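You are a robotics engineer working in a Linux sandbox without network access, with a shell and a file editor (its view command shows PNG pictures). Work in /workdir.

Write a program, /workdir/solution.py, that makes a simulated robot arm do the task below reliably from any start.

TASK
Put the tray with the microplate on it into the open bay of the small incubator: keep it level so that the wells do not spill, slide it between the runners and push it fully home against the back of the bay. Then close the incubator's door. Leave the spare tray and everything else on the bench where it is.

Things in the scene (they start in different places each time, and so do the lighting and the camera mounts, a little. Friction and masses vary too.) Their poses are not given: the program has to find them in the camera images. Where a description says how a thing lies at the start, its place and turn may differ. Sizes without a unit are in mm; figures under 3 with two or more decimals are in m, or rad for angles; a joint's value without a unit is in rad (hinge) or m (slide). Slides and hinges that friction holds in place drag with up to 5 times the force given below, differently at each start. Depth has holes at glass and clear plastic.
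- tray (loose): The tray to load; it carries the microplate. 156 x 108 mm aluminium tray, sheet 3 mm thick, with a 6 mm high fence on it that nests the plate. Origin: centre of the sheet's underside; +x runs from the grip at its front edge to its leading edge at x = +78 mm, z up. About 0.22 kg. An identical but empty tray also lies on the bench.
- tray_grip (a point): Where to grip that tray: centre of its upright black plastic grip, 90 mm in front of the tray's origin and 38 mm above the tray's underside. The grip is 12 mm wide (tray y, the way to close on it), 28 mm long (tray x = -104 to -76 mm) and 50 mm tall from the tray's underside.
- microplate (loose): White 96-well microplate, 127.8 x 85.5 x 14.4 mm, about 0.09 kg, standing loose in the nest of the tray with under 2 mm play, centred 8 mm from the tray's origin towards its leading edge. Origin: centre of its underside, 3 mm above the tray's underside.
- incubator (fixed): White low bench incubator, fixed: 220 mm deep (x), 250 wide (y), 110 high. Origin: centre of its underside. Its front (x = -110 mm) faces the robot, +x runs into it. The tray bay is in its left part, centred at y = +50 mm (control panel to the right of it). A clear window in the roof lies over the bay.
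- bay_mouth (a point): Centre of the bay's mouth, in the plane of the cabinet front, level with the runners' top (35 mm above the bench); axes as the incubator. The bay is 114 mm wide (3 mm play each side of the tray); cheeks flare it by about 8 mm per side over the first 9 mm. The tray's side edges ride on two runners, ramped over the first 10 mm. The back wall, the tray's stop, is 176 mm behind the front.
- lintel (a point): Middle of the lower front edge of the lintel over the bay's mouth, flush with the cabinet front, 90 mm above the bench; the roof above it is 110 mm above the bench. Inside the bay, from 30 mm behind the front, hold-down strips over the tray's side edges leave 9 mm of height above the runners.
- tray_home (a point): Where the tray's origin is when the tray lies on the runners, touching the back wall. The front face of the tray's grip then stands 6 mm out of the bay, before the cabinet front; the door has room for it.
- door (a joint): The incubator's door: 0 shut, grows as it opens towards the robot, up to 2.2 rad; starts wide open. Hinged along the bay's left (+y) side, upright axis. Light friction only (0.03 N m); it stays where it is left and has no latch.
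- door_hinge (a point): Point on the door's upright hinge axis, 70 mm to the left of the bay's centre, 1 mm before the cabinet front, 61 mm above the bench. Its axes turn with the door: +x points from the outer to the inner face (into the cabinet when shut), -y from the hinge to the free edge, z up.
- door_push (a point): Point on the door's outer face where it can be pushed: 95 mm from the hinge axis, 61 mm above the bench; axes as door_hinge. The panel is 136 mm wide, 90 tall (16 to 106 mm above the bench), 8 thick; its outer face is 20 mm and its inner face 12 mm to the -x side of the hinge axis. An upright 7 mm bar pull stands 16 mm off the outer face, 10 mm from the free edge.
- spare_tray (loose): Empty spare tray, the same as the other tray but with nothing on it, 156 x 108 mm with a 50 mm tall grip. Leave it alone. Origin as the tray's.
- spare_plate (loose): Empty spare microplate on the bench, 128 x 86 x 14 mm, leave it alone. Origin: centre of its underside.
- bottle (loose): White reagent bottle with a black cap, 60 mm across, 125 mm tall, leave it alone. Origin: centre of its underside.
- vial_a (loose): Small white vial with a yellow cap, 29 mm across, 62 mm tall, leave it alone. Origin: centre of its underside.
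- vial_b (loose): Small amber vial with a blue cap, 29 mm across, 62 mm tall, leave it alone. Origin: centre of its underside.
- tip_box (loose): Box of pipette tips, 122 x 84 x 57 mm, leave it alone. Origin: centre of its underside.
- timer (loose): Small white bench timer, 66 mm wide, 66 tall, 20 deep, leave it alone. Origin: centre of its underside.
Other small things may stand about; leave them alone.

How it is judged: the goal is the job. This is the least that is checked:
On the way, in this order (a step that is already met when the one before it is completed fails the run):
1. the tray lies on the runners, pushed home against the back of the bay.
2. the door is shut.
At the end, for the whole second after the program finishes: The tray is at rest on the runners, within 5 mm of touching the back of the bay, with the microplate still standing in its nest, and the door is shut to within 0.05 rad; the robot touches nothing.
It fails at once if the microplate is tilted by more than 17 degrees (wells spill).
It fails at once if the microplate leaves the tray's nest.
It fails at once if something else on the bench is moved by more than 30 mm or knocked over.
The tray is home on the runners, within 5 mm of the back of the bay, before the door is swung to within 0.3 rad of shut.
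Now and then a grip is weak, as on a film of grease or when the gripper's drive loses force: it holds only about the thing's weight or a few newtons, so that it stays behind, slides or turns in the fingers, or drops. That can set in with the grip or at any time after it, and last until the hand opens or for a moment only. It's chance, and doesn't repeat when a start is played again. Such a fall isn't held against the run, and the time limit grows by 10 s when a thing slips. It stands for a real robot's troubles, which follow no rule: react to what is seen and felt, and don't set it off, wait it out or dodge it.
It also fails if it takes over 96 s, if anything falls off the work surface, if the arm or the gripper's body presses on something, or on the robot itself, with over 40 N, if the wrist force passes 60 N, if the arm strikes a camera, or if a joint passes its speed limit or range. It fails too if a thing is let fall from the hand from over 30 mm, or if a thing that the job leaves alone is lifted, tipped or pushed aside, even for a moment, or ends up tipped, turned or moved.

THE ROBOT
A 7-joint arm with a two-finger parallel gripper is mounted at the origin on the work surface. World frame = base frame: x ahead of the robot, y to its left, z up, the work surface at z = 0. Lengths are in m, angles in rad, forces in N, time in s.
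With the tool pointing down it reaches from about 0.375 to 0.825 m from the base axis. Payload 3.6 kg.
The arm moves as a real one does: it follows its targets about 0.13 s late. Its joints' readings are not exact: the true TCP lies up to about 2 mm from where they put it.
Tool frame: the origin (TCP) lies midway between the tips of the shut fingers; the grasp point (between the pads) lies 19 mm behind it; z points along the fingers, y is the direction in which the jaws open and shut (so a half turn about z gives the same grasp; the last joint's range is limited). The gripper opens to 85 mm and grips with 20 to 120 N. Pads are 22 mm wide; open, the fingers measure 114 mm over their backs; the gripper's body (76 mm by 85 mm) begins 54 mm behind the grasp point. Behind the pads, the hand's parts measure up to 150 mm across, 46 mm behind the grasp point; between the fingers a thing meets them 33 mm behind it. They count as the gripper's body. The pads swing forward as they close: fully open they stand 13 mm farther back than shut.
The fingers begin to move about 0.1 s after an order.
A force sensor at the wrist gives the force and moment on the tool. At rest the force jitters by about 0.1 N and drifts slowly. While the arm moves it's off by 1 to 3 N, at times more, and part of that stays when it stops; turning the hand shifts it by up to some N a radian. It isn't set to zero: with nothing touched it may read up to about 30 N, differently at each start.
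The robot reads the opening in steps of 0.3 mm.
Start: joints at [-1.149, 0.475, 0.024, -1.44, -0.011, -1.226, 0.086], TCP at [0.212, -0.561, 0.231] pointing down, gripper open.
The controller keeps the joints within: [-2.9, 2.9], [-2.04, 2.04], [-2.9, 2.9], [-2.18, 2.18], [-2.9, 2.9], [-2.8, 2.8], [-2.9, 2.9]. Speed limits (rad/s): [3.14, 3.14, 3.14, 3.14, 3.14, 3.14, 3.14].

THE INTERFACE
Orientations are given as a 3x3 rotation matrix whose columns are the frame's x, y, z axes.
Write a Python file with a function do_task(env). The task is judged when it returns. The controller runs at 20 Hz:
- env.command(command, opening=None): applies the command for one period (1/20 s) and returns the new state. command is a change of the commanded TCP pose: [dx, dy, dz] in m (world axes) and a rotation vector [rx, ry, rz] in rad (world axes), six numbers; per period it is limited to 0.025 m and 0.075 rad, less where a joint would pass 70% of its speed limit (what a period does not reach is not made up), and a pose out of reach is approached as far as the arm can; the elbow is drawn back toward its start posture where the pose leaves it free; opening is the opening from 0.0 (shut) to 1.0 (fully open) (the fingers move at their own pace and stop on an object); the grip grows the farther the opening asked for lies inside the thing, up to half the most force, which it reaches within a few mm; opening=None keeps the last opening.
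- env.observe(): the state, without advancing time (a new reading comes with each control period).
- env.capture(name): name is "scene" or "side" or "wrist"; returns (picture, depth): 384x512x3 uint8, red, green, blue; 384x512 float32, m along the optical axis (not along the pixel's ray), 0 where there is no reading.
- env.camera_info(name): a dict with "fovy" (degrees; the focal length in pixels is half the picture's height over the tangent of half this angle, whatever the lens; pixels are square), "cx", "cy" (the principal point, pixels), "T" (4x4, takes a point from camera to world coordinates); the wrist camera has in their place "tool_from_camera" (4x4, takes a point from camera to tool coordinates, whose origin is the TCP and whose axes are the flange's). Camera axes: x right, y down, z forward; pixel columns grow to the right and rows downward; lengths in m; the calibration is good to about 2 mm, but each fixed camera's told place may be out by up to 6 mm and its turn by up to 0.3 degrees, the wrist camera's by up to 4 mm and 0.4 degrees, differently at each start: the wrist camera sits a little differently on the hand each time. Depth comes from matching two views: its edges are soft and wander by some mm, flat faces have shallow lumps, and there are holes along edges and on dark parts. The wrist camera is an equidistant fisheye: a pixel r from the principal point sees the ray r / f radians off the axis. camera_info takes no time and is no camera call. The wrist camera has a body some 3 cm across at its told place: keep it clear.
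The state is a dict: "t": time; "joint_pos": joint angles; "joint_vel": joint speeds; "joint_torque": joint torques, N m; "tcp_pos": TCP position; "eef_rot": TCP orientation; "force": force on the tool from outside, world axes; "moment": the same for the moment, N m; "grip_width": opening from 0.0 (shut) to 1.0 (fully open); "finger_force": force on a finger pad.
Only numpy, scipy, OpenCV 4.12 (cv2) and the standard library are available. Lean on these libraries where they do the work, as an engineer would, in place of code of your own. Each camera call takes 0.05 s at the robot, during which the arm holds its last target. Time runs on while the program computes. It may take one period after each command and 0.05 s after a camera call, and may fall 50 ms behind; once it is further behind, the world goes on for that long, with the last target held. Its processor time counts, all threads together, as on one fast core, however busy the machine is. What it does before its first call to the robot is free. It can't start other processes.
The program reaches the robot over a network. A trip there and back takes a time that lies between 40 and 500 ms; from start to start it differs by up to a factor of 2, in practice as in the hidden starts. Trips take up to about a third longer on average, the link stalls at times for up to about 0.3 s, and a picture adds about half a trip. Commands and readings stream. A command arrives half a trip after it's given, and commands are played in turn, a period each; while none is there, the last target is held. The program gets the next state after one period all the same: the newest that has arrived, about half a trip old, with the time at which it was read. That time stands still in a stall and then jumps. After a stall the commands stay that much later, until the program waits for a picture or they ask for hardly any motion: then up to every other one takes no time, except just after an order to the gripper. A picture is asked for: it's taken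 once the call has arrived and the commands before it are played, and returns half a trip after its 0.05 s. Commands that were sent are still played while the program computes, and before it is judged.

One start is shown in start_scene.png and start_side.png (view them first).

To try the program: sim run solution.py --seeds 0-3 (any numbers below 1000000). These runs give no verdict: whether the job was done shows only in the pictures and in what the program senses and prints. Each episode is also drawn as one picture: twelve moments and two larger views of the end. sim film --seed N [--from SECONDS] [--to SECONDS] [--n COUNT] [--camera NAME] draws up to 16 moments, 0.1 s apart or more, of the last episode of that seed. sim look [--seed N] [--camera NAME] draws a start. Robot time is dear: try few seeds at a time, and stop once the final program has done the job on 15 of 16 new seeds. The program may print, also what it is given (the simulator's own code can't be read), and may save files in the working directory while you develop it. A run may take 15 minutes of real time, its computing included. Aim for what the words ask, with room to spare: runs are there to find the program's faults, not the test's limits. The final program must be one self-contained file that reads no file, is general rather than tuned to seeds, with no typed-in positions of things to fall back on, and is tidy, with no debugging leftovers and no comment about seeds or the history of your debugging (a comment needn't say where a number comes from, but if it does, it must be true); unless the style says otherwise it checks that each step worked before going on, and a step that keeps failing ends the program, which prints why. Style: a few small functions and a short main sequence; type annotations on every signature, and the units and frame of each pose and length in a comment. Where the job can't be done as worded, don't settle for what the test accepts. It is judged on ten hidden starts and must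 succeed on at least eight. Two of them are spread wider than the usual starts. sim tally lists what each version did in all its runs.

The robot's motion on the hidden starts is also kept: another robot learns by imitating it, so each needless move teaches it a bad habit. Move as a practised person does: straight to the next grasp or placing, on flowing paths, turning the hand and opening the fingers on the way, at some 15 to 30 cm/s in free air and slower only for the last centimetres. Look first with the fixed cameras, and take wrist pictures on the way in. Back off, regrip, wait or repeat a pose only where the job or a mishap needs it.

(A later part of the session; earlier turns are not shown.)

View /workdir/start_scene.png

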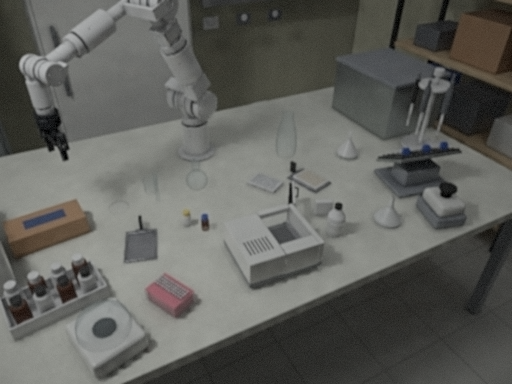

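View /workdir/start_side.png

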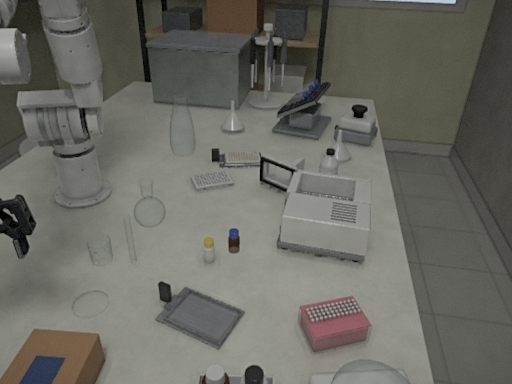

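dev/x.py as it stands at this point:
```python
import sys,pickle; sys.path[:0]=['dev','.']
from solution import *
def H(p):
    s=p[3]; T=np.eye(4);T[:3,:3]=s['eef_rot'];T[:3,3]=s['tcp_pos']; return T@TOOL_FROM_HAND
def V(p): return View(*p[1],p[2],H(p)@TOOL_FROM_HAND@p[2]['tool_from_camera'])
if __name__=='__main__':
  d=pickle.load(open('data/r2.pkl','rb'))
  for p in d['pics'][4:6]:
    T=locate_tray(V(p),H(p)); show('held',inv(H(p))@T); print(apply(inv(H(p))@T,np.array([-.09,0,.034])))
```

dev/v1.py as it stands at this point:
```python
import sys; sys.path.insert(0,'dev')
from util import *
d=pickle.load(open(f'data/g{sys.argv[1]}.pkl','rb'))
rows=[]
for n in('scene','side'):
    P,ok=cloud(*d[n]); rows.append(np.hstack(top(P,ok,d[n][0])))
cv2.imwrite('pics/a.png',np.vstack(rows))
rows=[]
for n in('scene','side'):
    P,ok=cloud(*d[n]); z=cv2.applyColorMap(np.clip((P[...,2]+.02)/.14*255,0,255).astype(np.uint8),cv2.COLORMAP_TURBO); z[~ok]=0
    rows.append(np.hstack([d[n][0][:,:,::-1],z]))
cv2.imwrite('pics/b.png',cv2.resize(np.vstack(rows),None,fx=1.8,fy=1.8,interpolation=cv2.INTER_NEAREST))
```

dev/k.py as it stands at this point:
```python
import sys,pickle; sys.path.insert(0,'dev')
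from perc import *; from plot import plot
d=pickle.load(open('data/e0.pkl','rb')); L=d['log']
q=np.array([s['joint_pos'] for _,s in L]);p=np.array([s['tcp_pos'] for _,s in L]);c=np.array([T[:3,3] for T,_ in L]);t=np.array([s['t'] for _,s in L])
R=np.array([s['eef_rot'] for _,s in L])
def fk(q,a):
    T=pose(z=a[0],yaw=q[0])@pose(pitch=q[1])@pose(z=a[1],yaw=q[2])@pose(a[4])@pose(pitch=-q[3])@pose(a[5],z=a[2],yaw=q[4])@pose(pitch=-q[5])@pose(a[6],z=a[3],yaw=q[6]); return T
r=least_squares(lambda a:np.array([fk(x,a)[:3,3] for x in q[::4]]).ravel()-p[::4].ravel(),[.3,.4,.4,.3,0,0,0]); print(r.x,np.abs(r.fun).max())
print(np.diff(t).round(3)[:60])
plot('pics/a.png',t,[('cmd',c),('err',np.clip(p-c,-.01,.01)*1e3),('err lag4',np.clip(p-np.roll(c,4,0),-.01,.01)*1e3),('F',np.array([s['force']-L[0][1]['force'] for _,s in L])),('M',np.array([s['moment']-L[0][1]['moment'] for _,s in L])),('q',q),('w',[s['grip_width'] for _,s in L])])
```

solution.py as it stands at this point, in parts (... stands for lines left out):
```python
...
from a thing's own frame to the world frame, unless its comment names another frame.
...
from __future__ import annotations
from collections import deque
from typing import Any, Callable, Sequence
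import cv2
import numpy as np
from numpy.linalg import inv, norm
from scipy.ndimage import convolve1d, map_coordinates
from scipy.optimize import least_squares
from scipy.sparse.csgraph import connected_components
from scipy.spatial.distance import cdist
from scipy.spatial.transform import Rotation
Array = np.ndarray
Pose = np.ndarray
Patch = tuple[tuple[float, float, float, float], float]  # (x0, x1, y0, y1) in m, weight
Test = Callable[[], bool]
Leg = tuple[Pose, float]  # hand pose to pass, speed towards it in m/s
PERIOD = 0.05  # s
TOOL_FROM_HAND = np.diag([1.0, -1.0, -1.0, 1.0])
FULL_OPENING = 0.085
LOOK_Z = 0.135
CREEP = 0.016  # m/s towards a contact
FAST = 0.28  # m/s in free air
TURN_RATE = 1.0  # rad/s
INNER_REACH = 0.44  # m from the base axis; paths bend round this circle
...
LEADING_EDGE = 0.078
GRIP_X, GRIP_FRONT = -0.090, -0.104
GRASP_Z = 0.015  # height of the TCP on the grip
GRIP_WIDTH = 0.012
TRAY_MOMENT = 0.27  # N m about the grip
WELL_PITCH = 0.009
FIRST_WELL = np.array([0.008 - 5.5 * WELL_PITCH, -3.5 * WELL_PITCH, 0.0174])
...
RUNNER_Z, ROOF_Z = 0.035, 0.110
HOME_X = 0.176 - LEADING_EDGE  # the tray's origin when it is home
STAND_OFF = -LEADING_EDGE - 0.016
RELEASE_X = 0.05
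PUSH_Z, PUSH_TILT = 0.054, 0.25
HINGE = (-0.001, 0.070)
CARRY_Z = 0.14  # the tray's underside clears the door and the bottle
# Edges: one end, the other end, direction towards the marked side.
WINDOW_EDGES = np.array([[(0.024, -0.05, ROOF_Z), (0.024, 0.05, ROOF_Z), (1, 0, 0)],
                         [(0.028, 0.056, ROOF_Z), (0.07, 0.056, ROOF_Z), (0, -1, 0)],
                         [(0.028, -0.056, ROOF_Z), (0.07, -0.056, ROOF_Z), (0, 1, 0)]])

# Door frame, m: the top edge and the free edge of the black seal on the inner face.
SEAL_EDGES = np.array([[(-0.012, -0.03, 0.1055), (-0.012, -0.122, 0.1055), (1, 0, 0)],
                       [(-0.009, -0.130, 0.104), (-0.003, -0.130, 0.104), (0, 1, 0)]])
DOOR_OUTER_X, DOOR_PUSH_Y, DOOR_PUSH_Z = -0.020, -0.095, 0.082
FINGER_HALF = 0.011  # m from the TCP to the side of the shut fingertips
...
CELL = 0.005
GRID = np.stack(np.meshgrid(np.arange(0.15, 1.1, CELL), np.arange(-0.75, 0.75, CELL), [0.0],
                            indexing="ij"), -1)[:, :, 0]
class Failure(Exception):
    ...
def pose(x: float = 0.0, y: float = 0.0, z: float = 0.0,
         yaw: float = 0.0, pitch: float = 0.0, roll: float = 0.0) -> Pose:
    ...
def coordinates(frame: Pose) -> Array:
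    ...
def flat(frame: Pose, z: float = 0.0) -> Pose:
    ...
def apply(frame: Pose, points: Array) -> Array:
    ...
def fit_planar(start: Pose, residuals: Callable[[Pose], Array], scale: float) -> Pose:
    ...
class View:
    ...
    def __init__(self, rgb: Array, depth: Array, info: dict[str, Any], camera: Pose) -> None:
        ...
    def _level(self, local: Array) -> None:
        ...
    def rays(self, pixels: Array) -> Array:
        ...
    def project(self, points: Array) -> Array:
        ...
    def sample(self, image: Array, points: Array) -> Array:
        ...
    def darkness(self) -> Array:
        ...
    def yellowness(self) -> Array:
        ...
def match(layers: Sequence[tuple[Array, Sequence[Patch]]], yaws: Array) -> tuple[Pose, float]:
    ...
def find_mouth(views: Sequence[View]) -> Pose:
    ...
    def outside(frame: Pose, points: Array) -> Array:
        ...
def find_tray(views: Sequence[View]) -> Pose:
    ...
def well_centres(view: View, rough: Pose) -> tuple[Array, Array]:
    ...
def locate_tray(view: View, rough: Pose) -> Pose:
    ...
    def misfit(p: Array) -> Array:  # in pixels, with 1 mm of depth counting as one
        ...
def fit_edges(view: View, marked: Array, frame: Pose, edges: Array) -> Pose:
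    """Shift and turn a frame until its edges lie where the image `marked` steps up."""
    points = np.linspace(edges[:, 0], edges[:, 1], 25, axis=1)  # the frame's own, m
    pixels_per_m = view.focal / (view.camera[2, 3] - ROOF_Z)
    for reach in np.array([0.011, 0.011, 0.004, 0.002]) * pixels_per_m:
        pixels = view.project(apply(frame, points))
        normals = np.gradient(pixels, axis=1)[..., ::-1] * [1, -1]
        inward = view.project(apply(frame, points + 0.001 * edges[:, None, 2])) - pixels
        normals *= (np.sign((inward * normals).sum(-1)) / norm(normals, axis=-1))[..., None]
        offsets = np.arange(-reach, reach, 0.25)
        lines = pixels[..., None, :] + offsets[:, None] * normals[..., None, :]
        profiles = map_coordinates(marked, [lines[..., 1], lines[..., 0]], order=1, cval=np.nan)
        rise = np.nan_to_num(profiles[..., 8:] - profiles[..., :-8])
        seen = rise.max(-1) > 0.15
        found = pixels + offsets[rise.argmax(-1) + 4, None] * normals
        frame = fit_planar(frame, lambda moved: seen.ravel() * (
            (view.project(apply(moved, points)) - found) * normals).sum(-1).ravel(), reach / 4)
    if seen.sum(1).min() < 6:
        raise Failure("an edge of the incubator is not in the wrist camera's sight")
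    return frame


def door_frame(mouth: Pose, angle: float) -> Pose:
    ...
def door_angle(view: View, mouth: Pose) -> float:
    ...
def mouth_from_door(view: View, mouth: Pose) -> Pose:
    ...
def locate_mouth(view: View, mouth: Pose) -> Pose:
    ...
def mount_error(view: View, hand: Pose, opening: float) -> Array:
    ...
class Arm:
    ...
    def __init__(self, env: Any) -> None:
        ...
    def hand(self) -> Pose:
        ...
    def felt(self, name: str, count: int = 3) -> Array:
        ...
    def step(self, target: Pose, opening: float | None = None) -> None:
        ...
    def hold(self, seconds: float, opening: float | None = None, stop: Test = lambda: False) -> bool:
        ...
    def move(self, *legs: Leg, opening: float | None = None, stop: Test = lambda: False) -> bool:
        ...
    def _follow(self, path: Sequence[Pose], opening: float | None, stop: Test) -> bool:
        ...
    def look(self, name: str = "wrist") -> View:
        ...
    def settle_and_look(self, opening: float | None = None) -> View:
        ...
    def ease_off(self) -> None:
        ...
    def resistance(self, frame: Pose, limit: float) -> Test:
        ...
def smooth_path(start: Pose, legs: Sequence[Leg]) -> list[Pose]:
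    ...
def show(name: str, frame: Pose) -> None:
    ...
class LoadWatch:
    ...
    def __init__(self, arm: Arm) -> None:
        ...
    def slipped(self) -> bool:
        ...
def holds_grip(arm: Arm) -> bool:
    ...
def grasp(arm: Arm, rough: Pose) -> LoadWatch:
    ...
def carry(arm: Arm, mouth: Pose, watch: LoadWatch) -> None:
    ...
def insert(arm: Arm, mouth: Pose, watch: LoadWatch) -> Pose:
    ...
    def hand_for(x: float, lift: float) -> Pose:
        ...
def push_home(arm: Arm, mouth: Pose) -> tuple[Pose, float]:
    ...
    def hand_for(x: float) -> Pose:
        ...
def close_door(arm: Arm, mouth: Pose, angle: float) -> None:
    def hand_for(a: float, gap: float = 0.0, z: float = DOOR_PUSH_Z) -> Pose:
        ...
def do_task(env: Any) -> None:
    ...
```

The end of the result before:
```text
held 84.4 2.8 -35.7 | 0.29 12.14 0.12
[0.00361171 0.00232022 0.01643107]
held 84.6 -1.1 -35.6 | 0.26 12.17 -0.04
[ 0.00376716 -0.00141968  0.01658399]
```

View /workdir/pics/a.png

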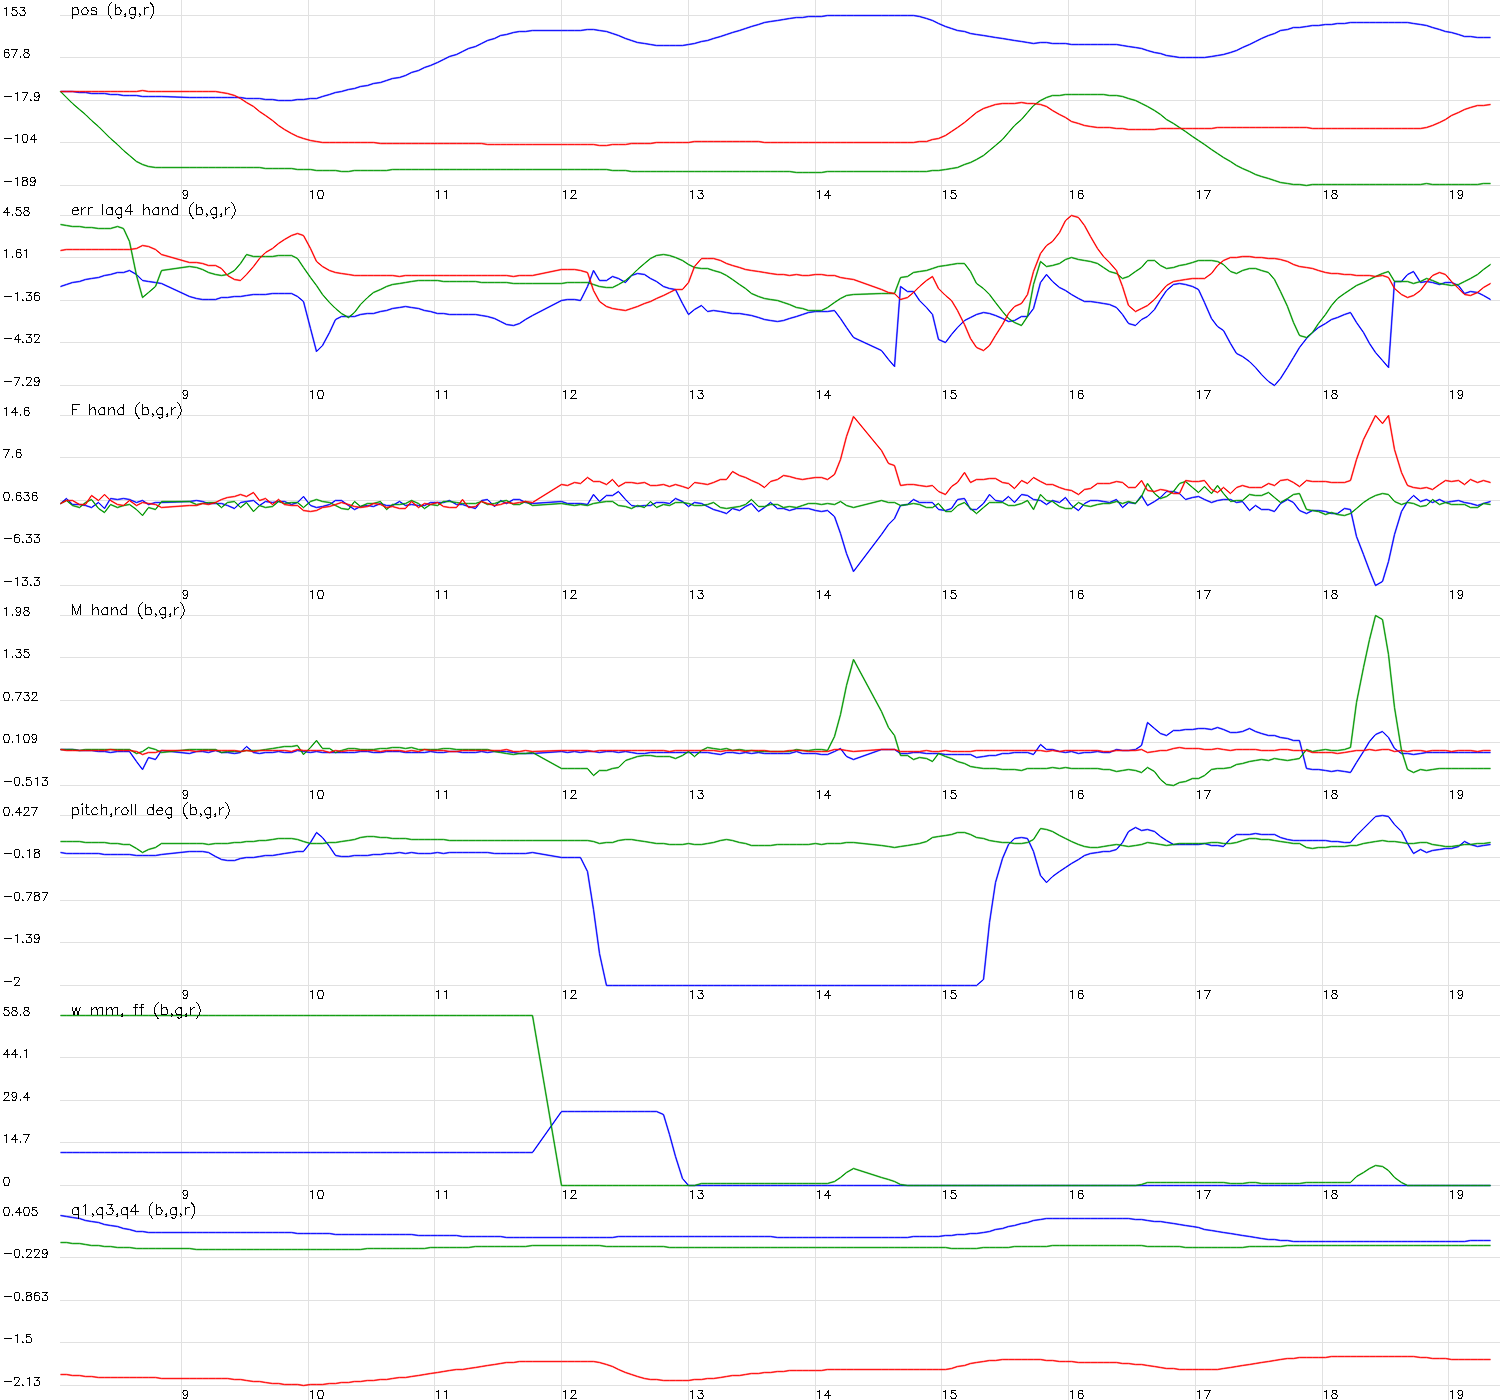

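```bash
cd /workdir; cat > dev/y.py <<'E'
import sys,pickle; sys.path[:0]=['dev','.']
import solution
from solution import *
from x import H
def V(p,sh=np.zeros(3)):
    if p[0]!='wrist': return View(*p[1],p[2],p[2]['T'])
    return View(*p[1],p[2],H(p)@pose(*sh)@TOOL_FROM_HAND@p[2]['tool_from_camera'])
def edges(xb): return np.array([[(0.024, -0.05, ROOF_Z), (0.024, 0.05, ROOF_Z), (1, 0, 0)],[(xb, -0.05, ROOF_Z), (xb, 0.05, ROOF_Z), (-1, 0, 0)],
                         [(0.03, 0.056, ROOF_Z), (xb-.006, 0.056, ROOF_Z), (0, -1, 0)],
                         [(0.03, -0.056, ROOF_Z), (xb-.006, -0.056, ROOF_Z), (0, 1, 0)]])
ims=[]
for r,seed in((0,0),(1,5),(3,3),(4,1),(5,2)):
    P=pickle.load(open(f'data/r{r}.pkl','rb'))['pics']; g=pickle.load(open(f'data/g{seed}.pkl','rb'))
    p0=('wrist',g['wrist'][:2],g['wrist'][2],g['state']); sh=-mount_error(V(p0),H(p0),1.)
    vs=[V(p) for p in P[:2]]; M=find_mouth(vs); W=[p for p in P if p[0]=='wrist' and p[4]>0]
    k=2 if r==0 else 1
    Ts=[locate_mouth(V(p,sh),M) for p in W[k+1:]]; T=Ts[0]
    print('seed',seed); [show('  later',inv(T)@t) for t in Ts[1:]]; show('  walls',inv(T)@M)
    for v in vs:
        h=cv2.GaussianBlur(np.isnan(v.depth).astype('f4'),(0,0),1)
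        for E in(edges(.176),edges(.176)[[0,2,3]],edges(.176)[1:]): show('  win',inv(T)@fit_edges(v,h,M,E))
        G=np.stack(np.meshgrid(np.arange(.24,-.02,-.001),np.arange(.1,-.2,-.001),[.11],indexing='ij'),-1)[:,:,0]
        ims.append(np.vstack([np.nan_to_num(v.sample(h,apply(T,G)))*255,np.nan_to_num(v.sample(v.rgb.mean(2),apply(T,G)))]))
    solution.show=lambda *a:0
    show('  door',inv(T)@mouth_from_door(V(W[k],sh),T))
    v=V(W[k],sh); raw=H(W[k])@pose(*sh)@TOOL_FROM_HAND@W[k][2]['tool_from_camera']; show('  lev',inv(H(W[k]))@v.camera@inv(raw)@H(W[k])); print('  vel',W[k][3]['joint_vel'].round(3))
cv2.imwrite('pics/a.png',np.vstack([np.hstack(ims[::2]),np.hstack(ims[1::2])]).astype('u1'))
E
python dev/y.py
```

View /workdir/pics/a.png

```text
seed 0
  walls -4.8 -0.6 0.0 | -0.83 0.00 0.00
Traceback (most recent call last):
  File "/workdir/dev/y.py", line 21, in <module>
    for E in(edges(.176),edges(.176)[[0,2,3]],edges(.176)[1:]): show('  win',inv(T)@fit_edges(v,h,M,E))
                                                                                    ~~~~~~~~~^^^^^^^^^
  File "/workdir/solution.py", line 296, in fit_edges
    seen = rise.max(-1) > 0.15
           ~~~~~~~~^^^^
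ValueError: zero-size array to reduction operation maximum which has no identity
```

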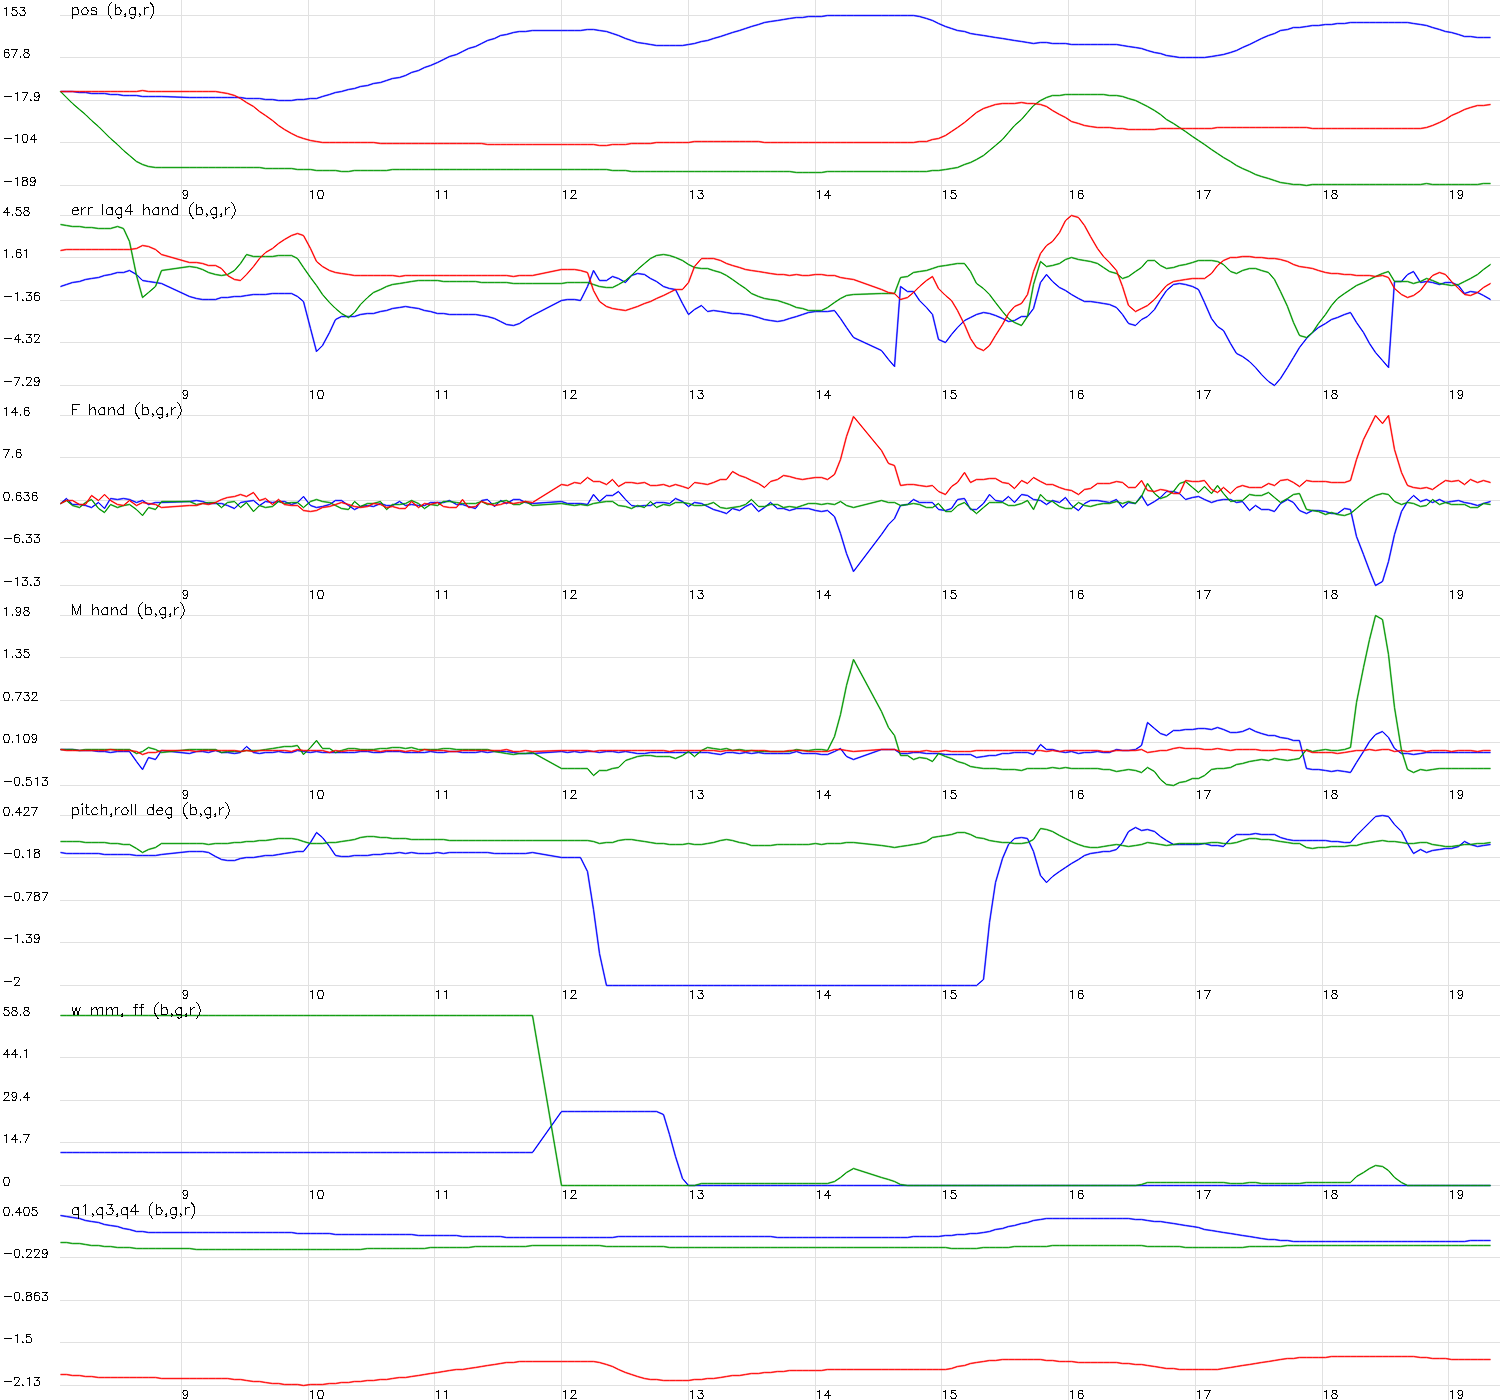

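```bash
cd /workdir; python - <<'E'
s=open('solution.py').read()
s=s.replace('''    pixels_per_m = view.focal / (view.camera[2, 3] - ROOF_Z)
    for reach in np.array([0.011, 0.011, 0.004, 0.002]) * pixels_per_m:''','''    wide = max(9, 0.012 * view.focal / (view.camera[2, 3] - ROOF_Z))
    for reach in (wide, wide, 6, 4):  # pixels''')
open('solution.py','w').write(s)
E
python dev/y.py
```

View /workdir/pics/a.png

```text
Traceback (most recent call last):
  File "/workdir/dev/y.py", line 17, in <module>
    Ts=[locate_mouth(V(p,sh),M) for p in W[k+1:]]; T=Ts[0]
        ~~~~~~~~~~~~^^^^^^^^^^^
  File "/workdir/solution.py", line 329, in locate_mouth
    return fit_edges(view, cv2.GaussianBlur(holes, (0, 0), 1), mouth, WINDOW_EDGES)
  File "/workdir/solution.py", line 301, in fit_edges
    raise Failure("an edge of the incubator is not in the wrist camera's sight")
solution.Failure: an edge of the incubator is not in the wrist camera's sight
```

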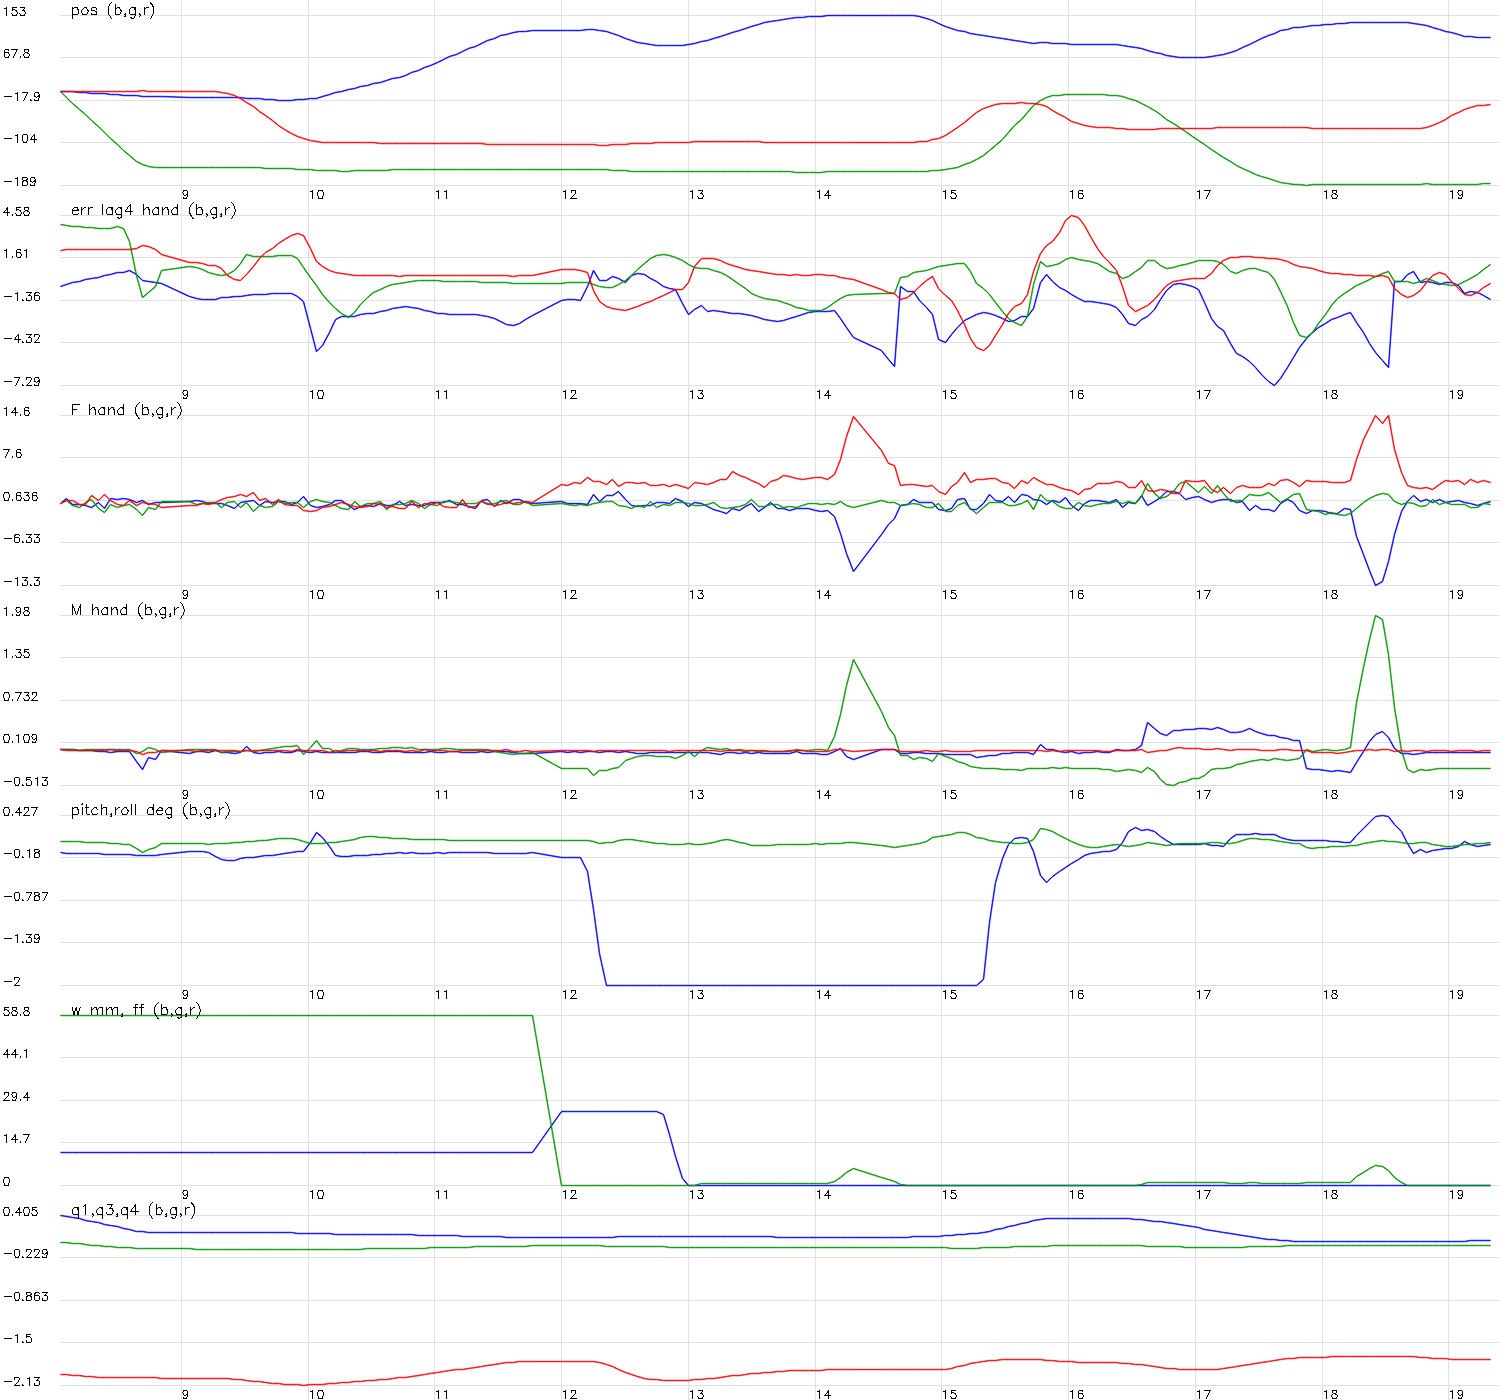

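```bash
cd /workdir; rm pics/a.png; python - <<'E'
s=open('solution.py').read()
s=s.replace('''    wide = max(9, 0.012 * view.focal / (view.camera[2, 3] - ROOF_Z))
    for reach in (wide, wide, 6, 4):  # pixels''','''    pixels_per_m = view.focal / (view.camera[2, 3] - ROOF_Z)
    for reach in np.array([0.011, 0.011, 0.004, 0.002]) * pixels_per_m + 3:''')
open('solution.py','w').write(s)
E
cat > dev/z.py <<'E'
import sys,pickle; sys.path[:0]=['dev','.']
from solution import *
from x import H,V
for r in (1,3,4,5):
    P=pickle.load(open(f'data/r{r}.pkl','rb'))['pics']; M=find_mouth([View(*p[1],p[2],p[2]['T']) for p in P[:2]])
    for p in P[-3:]:
        v=V(p); T=locate_mouth(v,M); h=cv2.medianBlur(np.isnan(v.depth).astype('f4'),5)
        G=np.stack(np.meshgrid(np.arange(.03,.04,.0005),np.arange(-.065,.065,.0001),[.11],indexing='ij'),-1)[:,:,0]
        a=np.nanmean(v.sample(h,apply(T,G)),0); c=apply(inv(T),v.cloud); m=(abs(c[...,0]-.012)<.008)&(abs(c[...,1])<.045)
        print(r,(a[:650].sum()*.1).round(2),(a[650:].sum()*.1).round(2),np.median(c[m][:,2]).round(4),apply(inv(T),v.camera[:3,3]).round(3))
E
python dev/z.py; python dev/y.py
```

```text
1 53.57 55.65 0.1098 [0.028 0.005 0.197]
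1 54.44 55.4 0.1098 [0.019 0.004 0.212]
1 55.62 55.6 0.1098 [ 0.01  -0.018  0.275]
3 54.79 55.47 0.1104 [0.026 0.007 0.193]
3 55.42 55.64 0.1104 [0.021 0.004 0.21 ]
3 55.97 56.13 0.1104 [ 0.01  -0.019  0.273]
4 54.17 55.54 0.1101 [0.028 0.004 0.195]
4 54.98 55.3 0.1101 [0.022 0.001 0.211]
4 55.83 55.83 0.1101 [ 0.011 -0.023  0.274]
5 55.4 55.69 0.1107 [0.033 0.005 0.195]
5 55.86 56.0 0.1108 [0.023 0.005 0.214]
5 56.39 56.39 0.1107 [ 0.012 -0.018  0.276]
seed 0
  walls -4.8 -0.8 0.0 | -0.82 0.00 0.00
  win -3.6 -1.8 0.0 | -0.67 0.00 0.00
  win -1.8 -1.7 0.0 | -0.69 0.00 0.00
  win -4.8 -1.8 0.0 | -0.60 0.00 0.00
  win 4.2 -6.0 0.0 | -1.00 0.00 0.00
  win 5.0 -5.9 0.0 | -0.98 0.00 0.00
  win 3.5 -6.1 0.0 | -0.90 0.00 0.00
  door -0.9 0.6 0.0 | -0.00 0.00 0.00
  lev 0.5 -1.0 -0.8 | -0.00 -0.20 -0.39
  vel [-0.017 -0.001 -0.011 -0.002  0.002  0.001  0.007]
seed 5
  later 0.1 0.6 0.0 | 0.00 0.00 0.00
  later -0.5 -0.7 0.0 | -0.11 0.00 0.00
  walls 1.1 -2.7 0.0 | -0.29 0.00 0.00
  win 2.9 -2.0 0.0 | -0.18 0.00 0.00
  win 5.2 -2.1 0.0 | -0.08 0.00 0.00
  win 1.3 -2.3 0.0 | -0.08 0.00 0.00
  win -0.9 -8.9 0.0 | -0.06 0.00 0.00
  win -0.5 -9.6 0.0 | 0.30 0.00 0.00
  win -1.4 -8.8 0.0 | -0.05 0.00 0.00
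  door -1.6 0.6 0.0 | 0.00 0.00 0.00
  lev 0.3 -0.1 2.4 | -0.00 -0.14 -0.04
  vel [ 0.035  0.016 -0.051  0.012  0.026  0.001 -0.012]
seed 3
  later -1.2 0.2 0.0 | 0.26 0.00 0.00
  later -0.9 0.2 0.0 | -0.00 0.00 0.00
  walls 3.8 7.8 0.0 | -1.53 0.00 0.00
  win 4.8 -4.8 0.0 | -0.14 0.00 0.00
  win 7.6 -4.5 0.0 | -0.35 0.00 0.00
  win 3.2 -4.9 0.0 | -0.18 0.00 0.00
  win 2.3 0.7 0.0 | -0.18 0.00 0.00
  win 2.8 0.7 0.0 | -0.15 0.00 0.00
  win 1.9 0.3 0.0 | 0.00 0.00 0.00
  door -2.0 2.6 0.0 | 0.00 0.00 0.00
  lev 0.6 -0.7 0.4 | 0.00 -0.23 -0.28
  vel [ 0.005 -0.    -0.009 -0.008  0.001  0.003 -0.004]
seed 1
  later -1.1 0.5 0.0 | 0.31 0.00 0.00
  later -1.0 0.4 0.0 | -0.01 0.00 0.00
  walls 0.6 -1.4 0.0 | -0.34 0.00 0.00
  win 3.0 -7.0 0.0 | -0.26 0.00 0.00
  win 5.3 -7.2 0.0 | -0.14 0.00 0.00
  win 1.5 -7.4 0.0 | -0.11 0.00 0.00
  win 3.2 -8.0 0.0 | -0.55 0.00 0.00
  win 3.9 -8.4 0.0 | -0.35 0.00 0.00
  win 2.6 -8.1 0.0 | -0.46 0.00 0.00
  door -2.5 2.5 0.0 | 0.00 0.00 0.00
  lev 0.6 -0.5 0.6 | 0.00 -0.22 -0.21
  vel [ 0.017 -0.001 -0.015 -0.008  0.005  0.006 -0.005]
seed 2
  later -0.5 0.1 0.0 | -0.37 0.00 0.00
  later -0.0 -1.7 0.0 | -0.39 0.00 0.00
  walls -0.8 4.8 0.0 | -0.35 0.00 0.00
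  win 4.2 -3.5 0.0 | -0.47 0.00 0.00
  win 8.0 -3.2 0.0 | -0.64 0.00 0.00
  win 2.0 -3.3 0.0 | -0.57 0.00 0.00
  win 1.1 0.5 0.0 | -0.39 0.00 0.00
  win 1.6 0.4 0.0 | -0.31 0.00 0.00
  win 0.7 0.0 0.0 | -0.07 0.00 0.00
  door -1.6 2.6 0.0 | -0.00 0.00 0.00
  lev 0.3 0.3 3.5 | -0.00 -0.10 0.12
  vel [ 0.01   0.    -0.018 -0.005  0.005  0.003 -0.081]
```

View /workdir/pics/a.png

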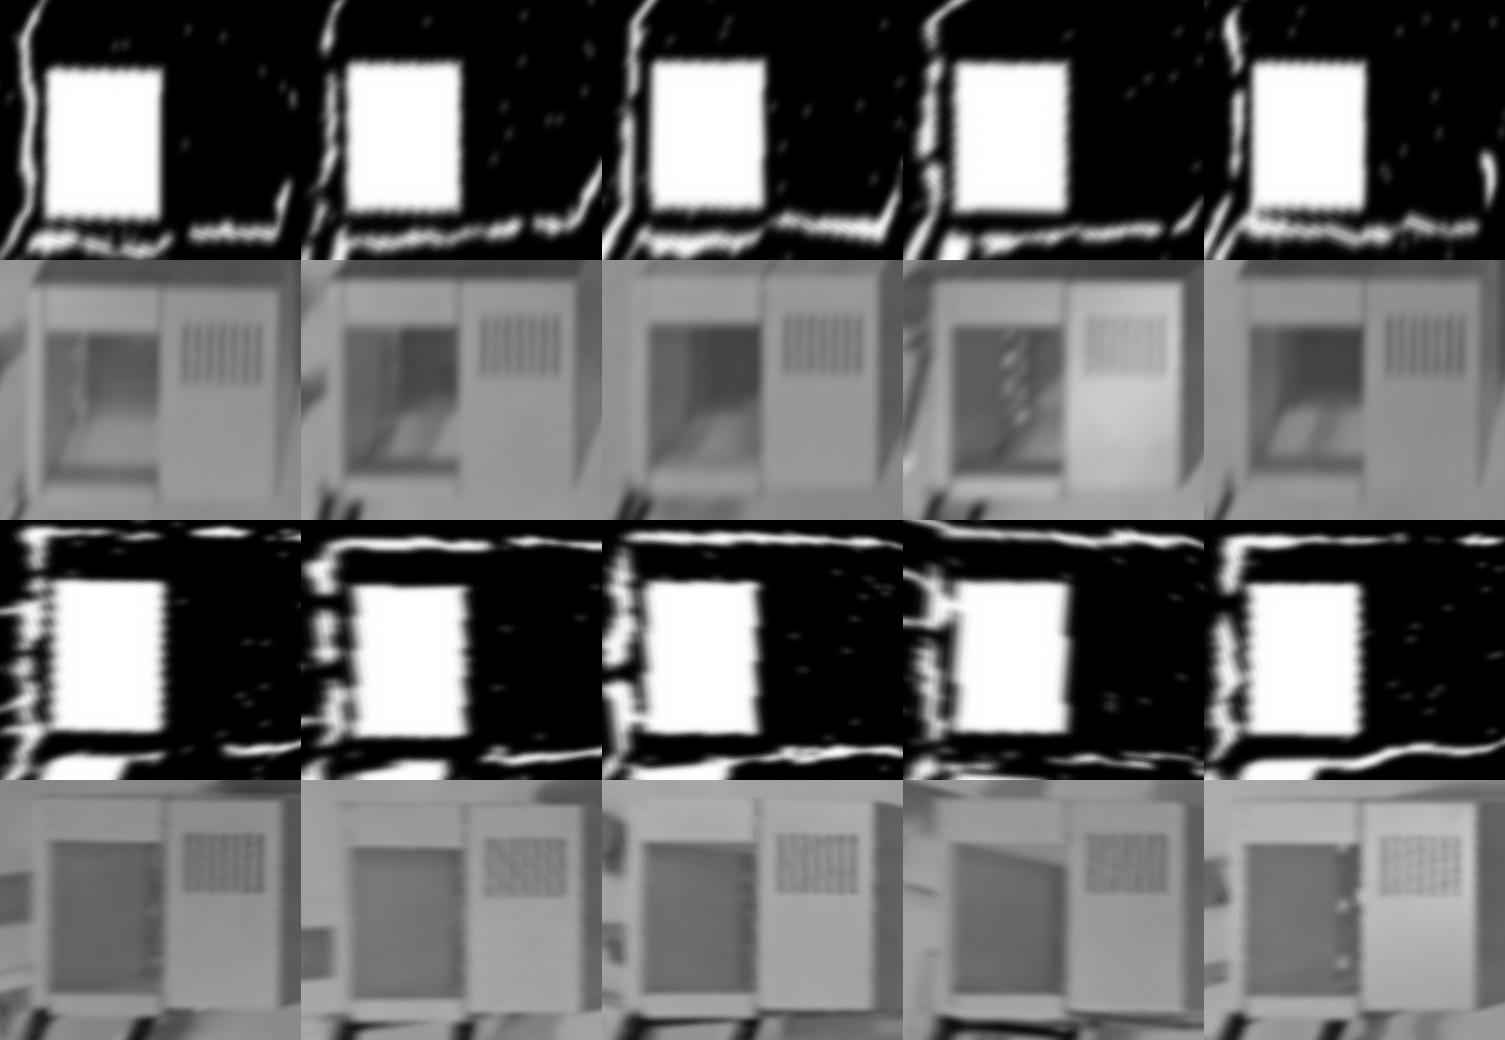

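```bash
cd /workdir; cat > dev/kin.py <<'E'
import sys,pickle,itertools; sys.path[:0]=['dev','.']
from solution import *
S=[s for _,s in pickle.load(open('data/e0.pkl','rb'))['log']][::3]
for r in(1,3,5): S+=[s for *_,s in pickle.load(open(f'data/r{r}.pkl','rb'))['log']][::5]
q=np.array([s['joint_pos'] for s in S]);p=np.array([s['tcp_pos'] for s in S]);R=np.array([s['eef_rot'] for s in S])
def chain(q,sg):
    Rs=[];C=Rotation.identity(len(q))
    for i,a in enumerate('zyzyzyz'): C=C*Rotation.from_euler(a,sg[i]*q[:,i]); Rs.append(C.as_matrix())
    return Rs
best=min(((np.std(chain(q,sg)[-1].transpose(0,2,1)@R,0).max(),sg) for sg in itertools.product((1,-1),repeat=7))); sg=best[1]; print(best)
Rs=chain(q,sg); E=(Rs[-1].transpose(0,2,1)@R).mean(0)
A=np.concatenate(Rs,2).reshape(-1,21); x=np.linalg.lstsq(A,p.ravel(),rcond=1e-4)[0]; print(x.reshape(7,3).round(3),abs(A@x-p.ravel()).max())
def fk(q):
    Rs=chain(q[None],sg); return np.concatenate(Rs,2)[0]@x,Rs[-1][0]@E
def ik(T):
    T=T@TOOL_FROM_HAND
    def res(q):
        p,R=fk(q); return np.r_[p-T[:3,3],Rotation.from_matrix(R@T[:3,:3].T).as_rotvec(),q[2]*.01]
    return least_squares(res,[0,.5,0,-1.8,0,-.9,0]).x
for z in(.015,.055,.15):
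    for pitch in(0,.08,-.25): print(z,pitch,[(r,round(ik(pose(r,0,z,0,pitch))[3],2).item()) for r in(.36,.375,.39,.405,.42,.46,.5)])
E
python dev/kin.py
python - <<'E'
s=open('/workdir/solution.py').read()
i=s.index('WINDOW_EDGES =');j=s.index('\n\n',i)
s=s[:i]+'''WINDOW_EDGES = np.array([[(0.024, -0.05, 0.107), (0.024, 0.05, 0.107), (1, 0, 0)],
                         [(0.028, 0.057, 0.107), (0.07, 0.057, 0.107), (0, -1, 0)],
                         [(0.028, -0.057, 0.107), (0.07, -0.057, 0.107), (0, 1, 0)]])'''+s[j:]
open('/workdir/solution.py','w').write(s)
E
cat > dev/cal.py <<'E'
import sys,pickle; sys.path[:0]=['dev','.']
import solution,perc
from solution import *
from x import H
solution.show=lambda *a:0
def V(p,sh=np.zeros(3)):
    if p[0]!='wrist': return View(*p[1],p[2],p[2]['T'])
    return View(*p[1],p[2],H(p)@pose(*sh)@TOOL_FROM_HAND@p[2]['tool_from_camera'])
zi,ys=float(sys.argv[1]),float(sys.argv[2])
SE=[((-.012,-.03,.1055),(-.012,-.12,.1055),(1,0,0)),((-.012,-.03,zi),(-.012,-.112,zi),(1,0,0)),((-.002,ys,.027),(-.002,ys,.095),(0,1,0))]
obs=[];ims=[]
def add(v,T,tag):
    a=door_angle(v,T) if tag!='pre2' else 2.03
    D=door_frame(T,a); dk=v.darkness()
    D=fit_edges(v,dk,D,np.array(SE)[[0,2] if tag!='pre2' else [1,2]]); print(tag,coordinates(inv(T)@D)[[0,1,3]].round(4))
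    o=perc.edge_obs(v,dk,D,SE,5); k,p,px,n=o; r=((v.project(apply(D,p))-px)*n).sum(1); print('   ',np.bincount(k),[np.median(r[k==i]).round(2).item() for i in range(3) if (k==i).any()])
    obs.append((v,T,D,o))
    im=cv2.resize((255*(v.rgb[:200,:200,::-1]/200).clip(0,1)**.6).astype('u1'),None,fx=2.2,fy=2.2)
    for q in px: cv2.circle(im,tuple((q*2.2+.6).round().astype(int).tolist()),1,(0,0,255))
    ims.append(im)
for r,seed in((0,0),(1,5),(3,3),(4,1),(5,2)):
    P=pickle.load(open(f'data/r{r}.pkl','rb'))['pics']; g=pickle.load(open(f'data/g{seed}.pkl','rb'))
    p0=('wrist',g['wrist'][:2],g['wrist'][2],g['state']); sh=-mount_error(V(p0),H(p0),1.)
    M=find_mouth([V(p) for p in P[:2]]); W=[p for p in P if p[0]=='wrist' and p[4]>0]; k=2 if r==0 else 1
    Ts=[locate_mouth(V(p,sh),M) for p in W[k+1:]]; print([coordinates(inv(Ts[0])@t)[[0,1,3]].round(4) for t in Ts[1:]]); add(V(W[k],sh),Ts[0],f's{seed}')
    if r==0: T0,sh0=Ts[0],sh
for name,cam,a,info,s,cmd in pickle.load(open('data/e0.pkl','rb'))['pics']:
    if name in('inc2','pre','pre2'): add(V(('wrist',a,info,s),sh0),T0,name)
cv2.imwrite('pics/a.png',np.vstack([np.hstack(ims[:4]),np.hstack(ims[4:])]))
E
python dev/cal.py .031 -.131
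```

View /workdir/pics/a.png

```text
(np.float64(3.4601555794556112e-15), (1, 1, 1, -1, 1, -1, 1))
[[-0.     0.035  0.248]
 [ 0.     0.035  0.244]
 [-0.    -0.03   0.244]
 [ 0.    -0.03   0.198]
 [-0.    -0.028  0.198]
 [ 0.    -0.028  0.158]
 [-0.    -0.     0.158]] 1.4710455076283324e-15
0.015 0 [(0.36, -2.31), (0.375, -2.27), (0.39, -2.24), (0.405, -2.2), (0.42, -2.16), (0.46, -2.05), (0.5, -1.94)]
0.015 0.08 [(0.36, -2.25), (0.375, -2.21), (0.39, -2.17), (0.405, -2.13), (0.42, -2.09), (0.46, -1.98), (0.5, -1.87)]
0.015 -0.25 [(0.36, -2.5), (0.375, -2.48), (0.39, -2.46), (0.405, -2.45), (0.42, -2.44), (0.46, -2.29), (0.5, -2.18)]
0.055 0 [(0.36, -2.28), (0.375, -2.25), (0.39, -2.21), (0.405, -2.17), (0.42, -2.13), (0.46, -2.03), (0.5, -1.92)]
0.055 0.08 [(0.36, -2.22), (0.375, -2.18), (0.39, -2.14), (0.405, -2.1), (0.42, -2.07), (0.46, -1.96), (0.5, -1.85)]
0.055 -0.25 [(0.36, -2.52), (0.375, -2.48), (0.39, -2.44), (0.405, -2.4), (0.42, -2.36), (0.46, -2.25), (0.5, -2.15)]
0.15 0 [(0.36, -2.18), (0.375, -2.14), (0.39, -2.11), (0.405, -2.07), (0.42, -2.04), (0.46, -1.94), (0.5, -1.83)]
0.15 0.08 [(0.36, -2.12), (0.375, -2.08), (0.39, -2.05), (0.405, -2.01), (0.42, -1.97), (0.46, -1.87), (0.5, -1.76)]
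0.15 -0.25 [(0.36, -2.37), (0.375, -2.34), (0.39, -2.31), (0.405, -2.27), (0.42, -2.24), (0.46, -2.15), (0.5, -2.05)]
[]
s0 [-1.000e-03  6.890e-02 -2.036e+00]
    [19 25 25] [0.0, 0.0, 0.0]
[array([ 0.0004,  0.0002, -0.0003]), array([-0.0001, -0.0012, -0.0013])]
s5 [-1.2000e-03  6.9200e-02 -1.8019e+00]
    [22 25 25] [0.0, 0.25, 0.0]
[array([-0.001 ,  0.    ,  0.0043]), array([-0.0005,  0.0005, -0.0014])]
s3 [-0.0021  0.072  -1.9647]
    [23 19 25] [0.0, -0.25, 0.0]
[array([-0.0008, -0.    ,  0.0041]), array([-0.0005,  0.0003,  0.0002])]
s1 [-0.0022  0.0718 -1.8871]
    [23 21 25] [0.0, -0.25, 0.0]
[array([-0.0002,  0.0001, -0.0061]), array([ 0.0004, -0.0012, -0.0072])]
s2 [-1.7000e-03  7.2200e-02 -2.0118e+00]
    [22 22 25] [0.0, -0.5, 0.0]
inc2 [-0.0023  0.0692 -2.0339]
    [25 25 25] [0.0, 0.0, 0.0]
pre [-6.0000e-04  6.9700e-02 -2.0348e+00]
    [19 25 25] [0.0, 0.0, 0.0]
pre2 [-1.0000e-04  7.0400e-02 -2.0165e+00]
    [ 0 18 21] [0.13, 0.0]
```

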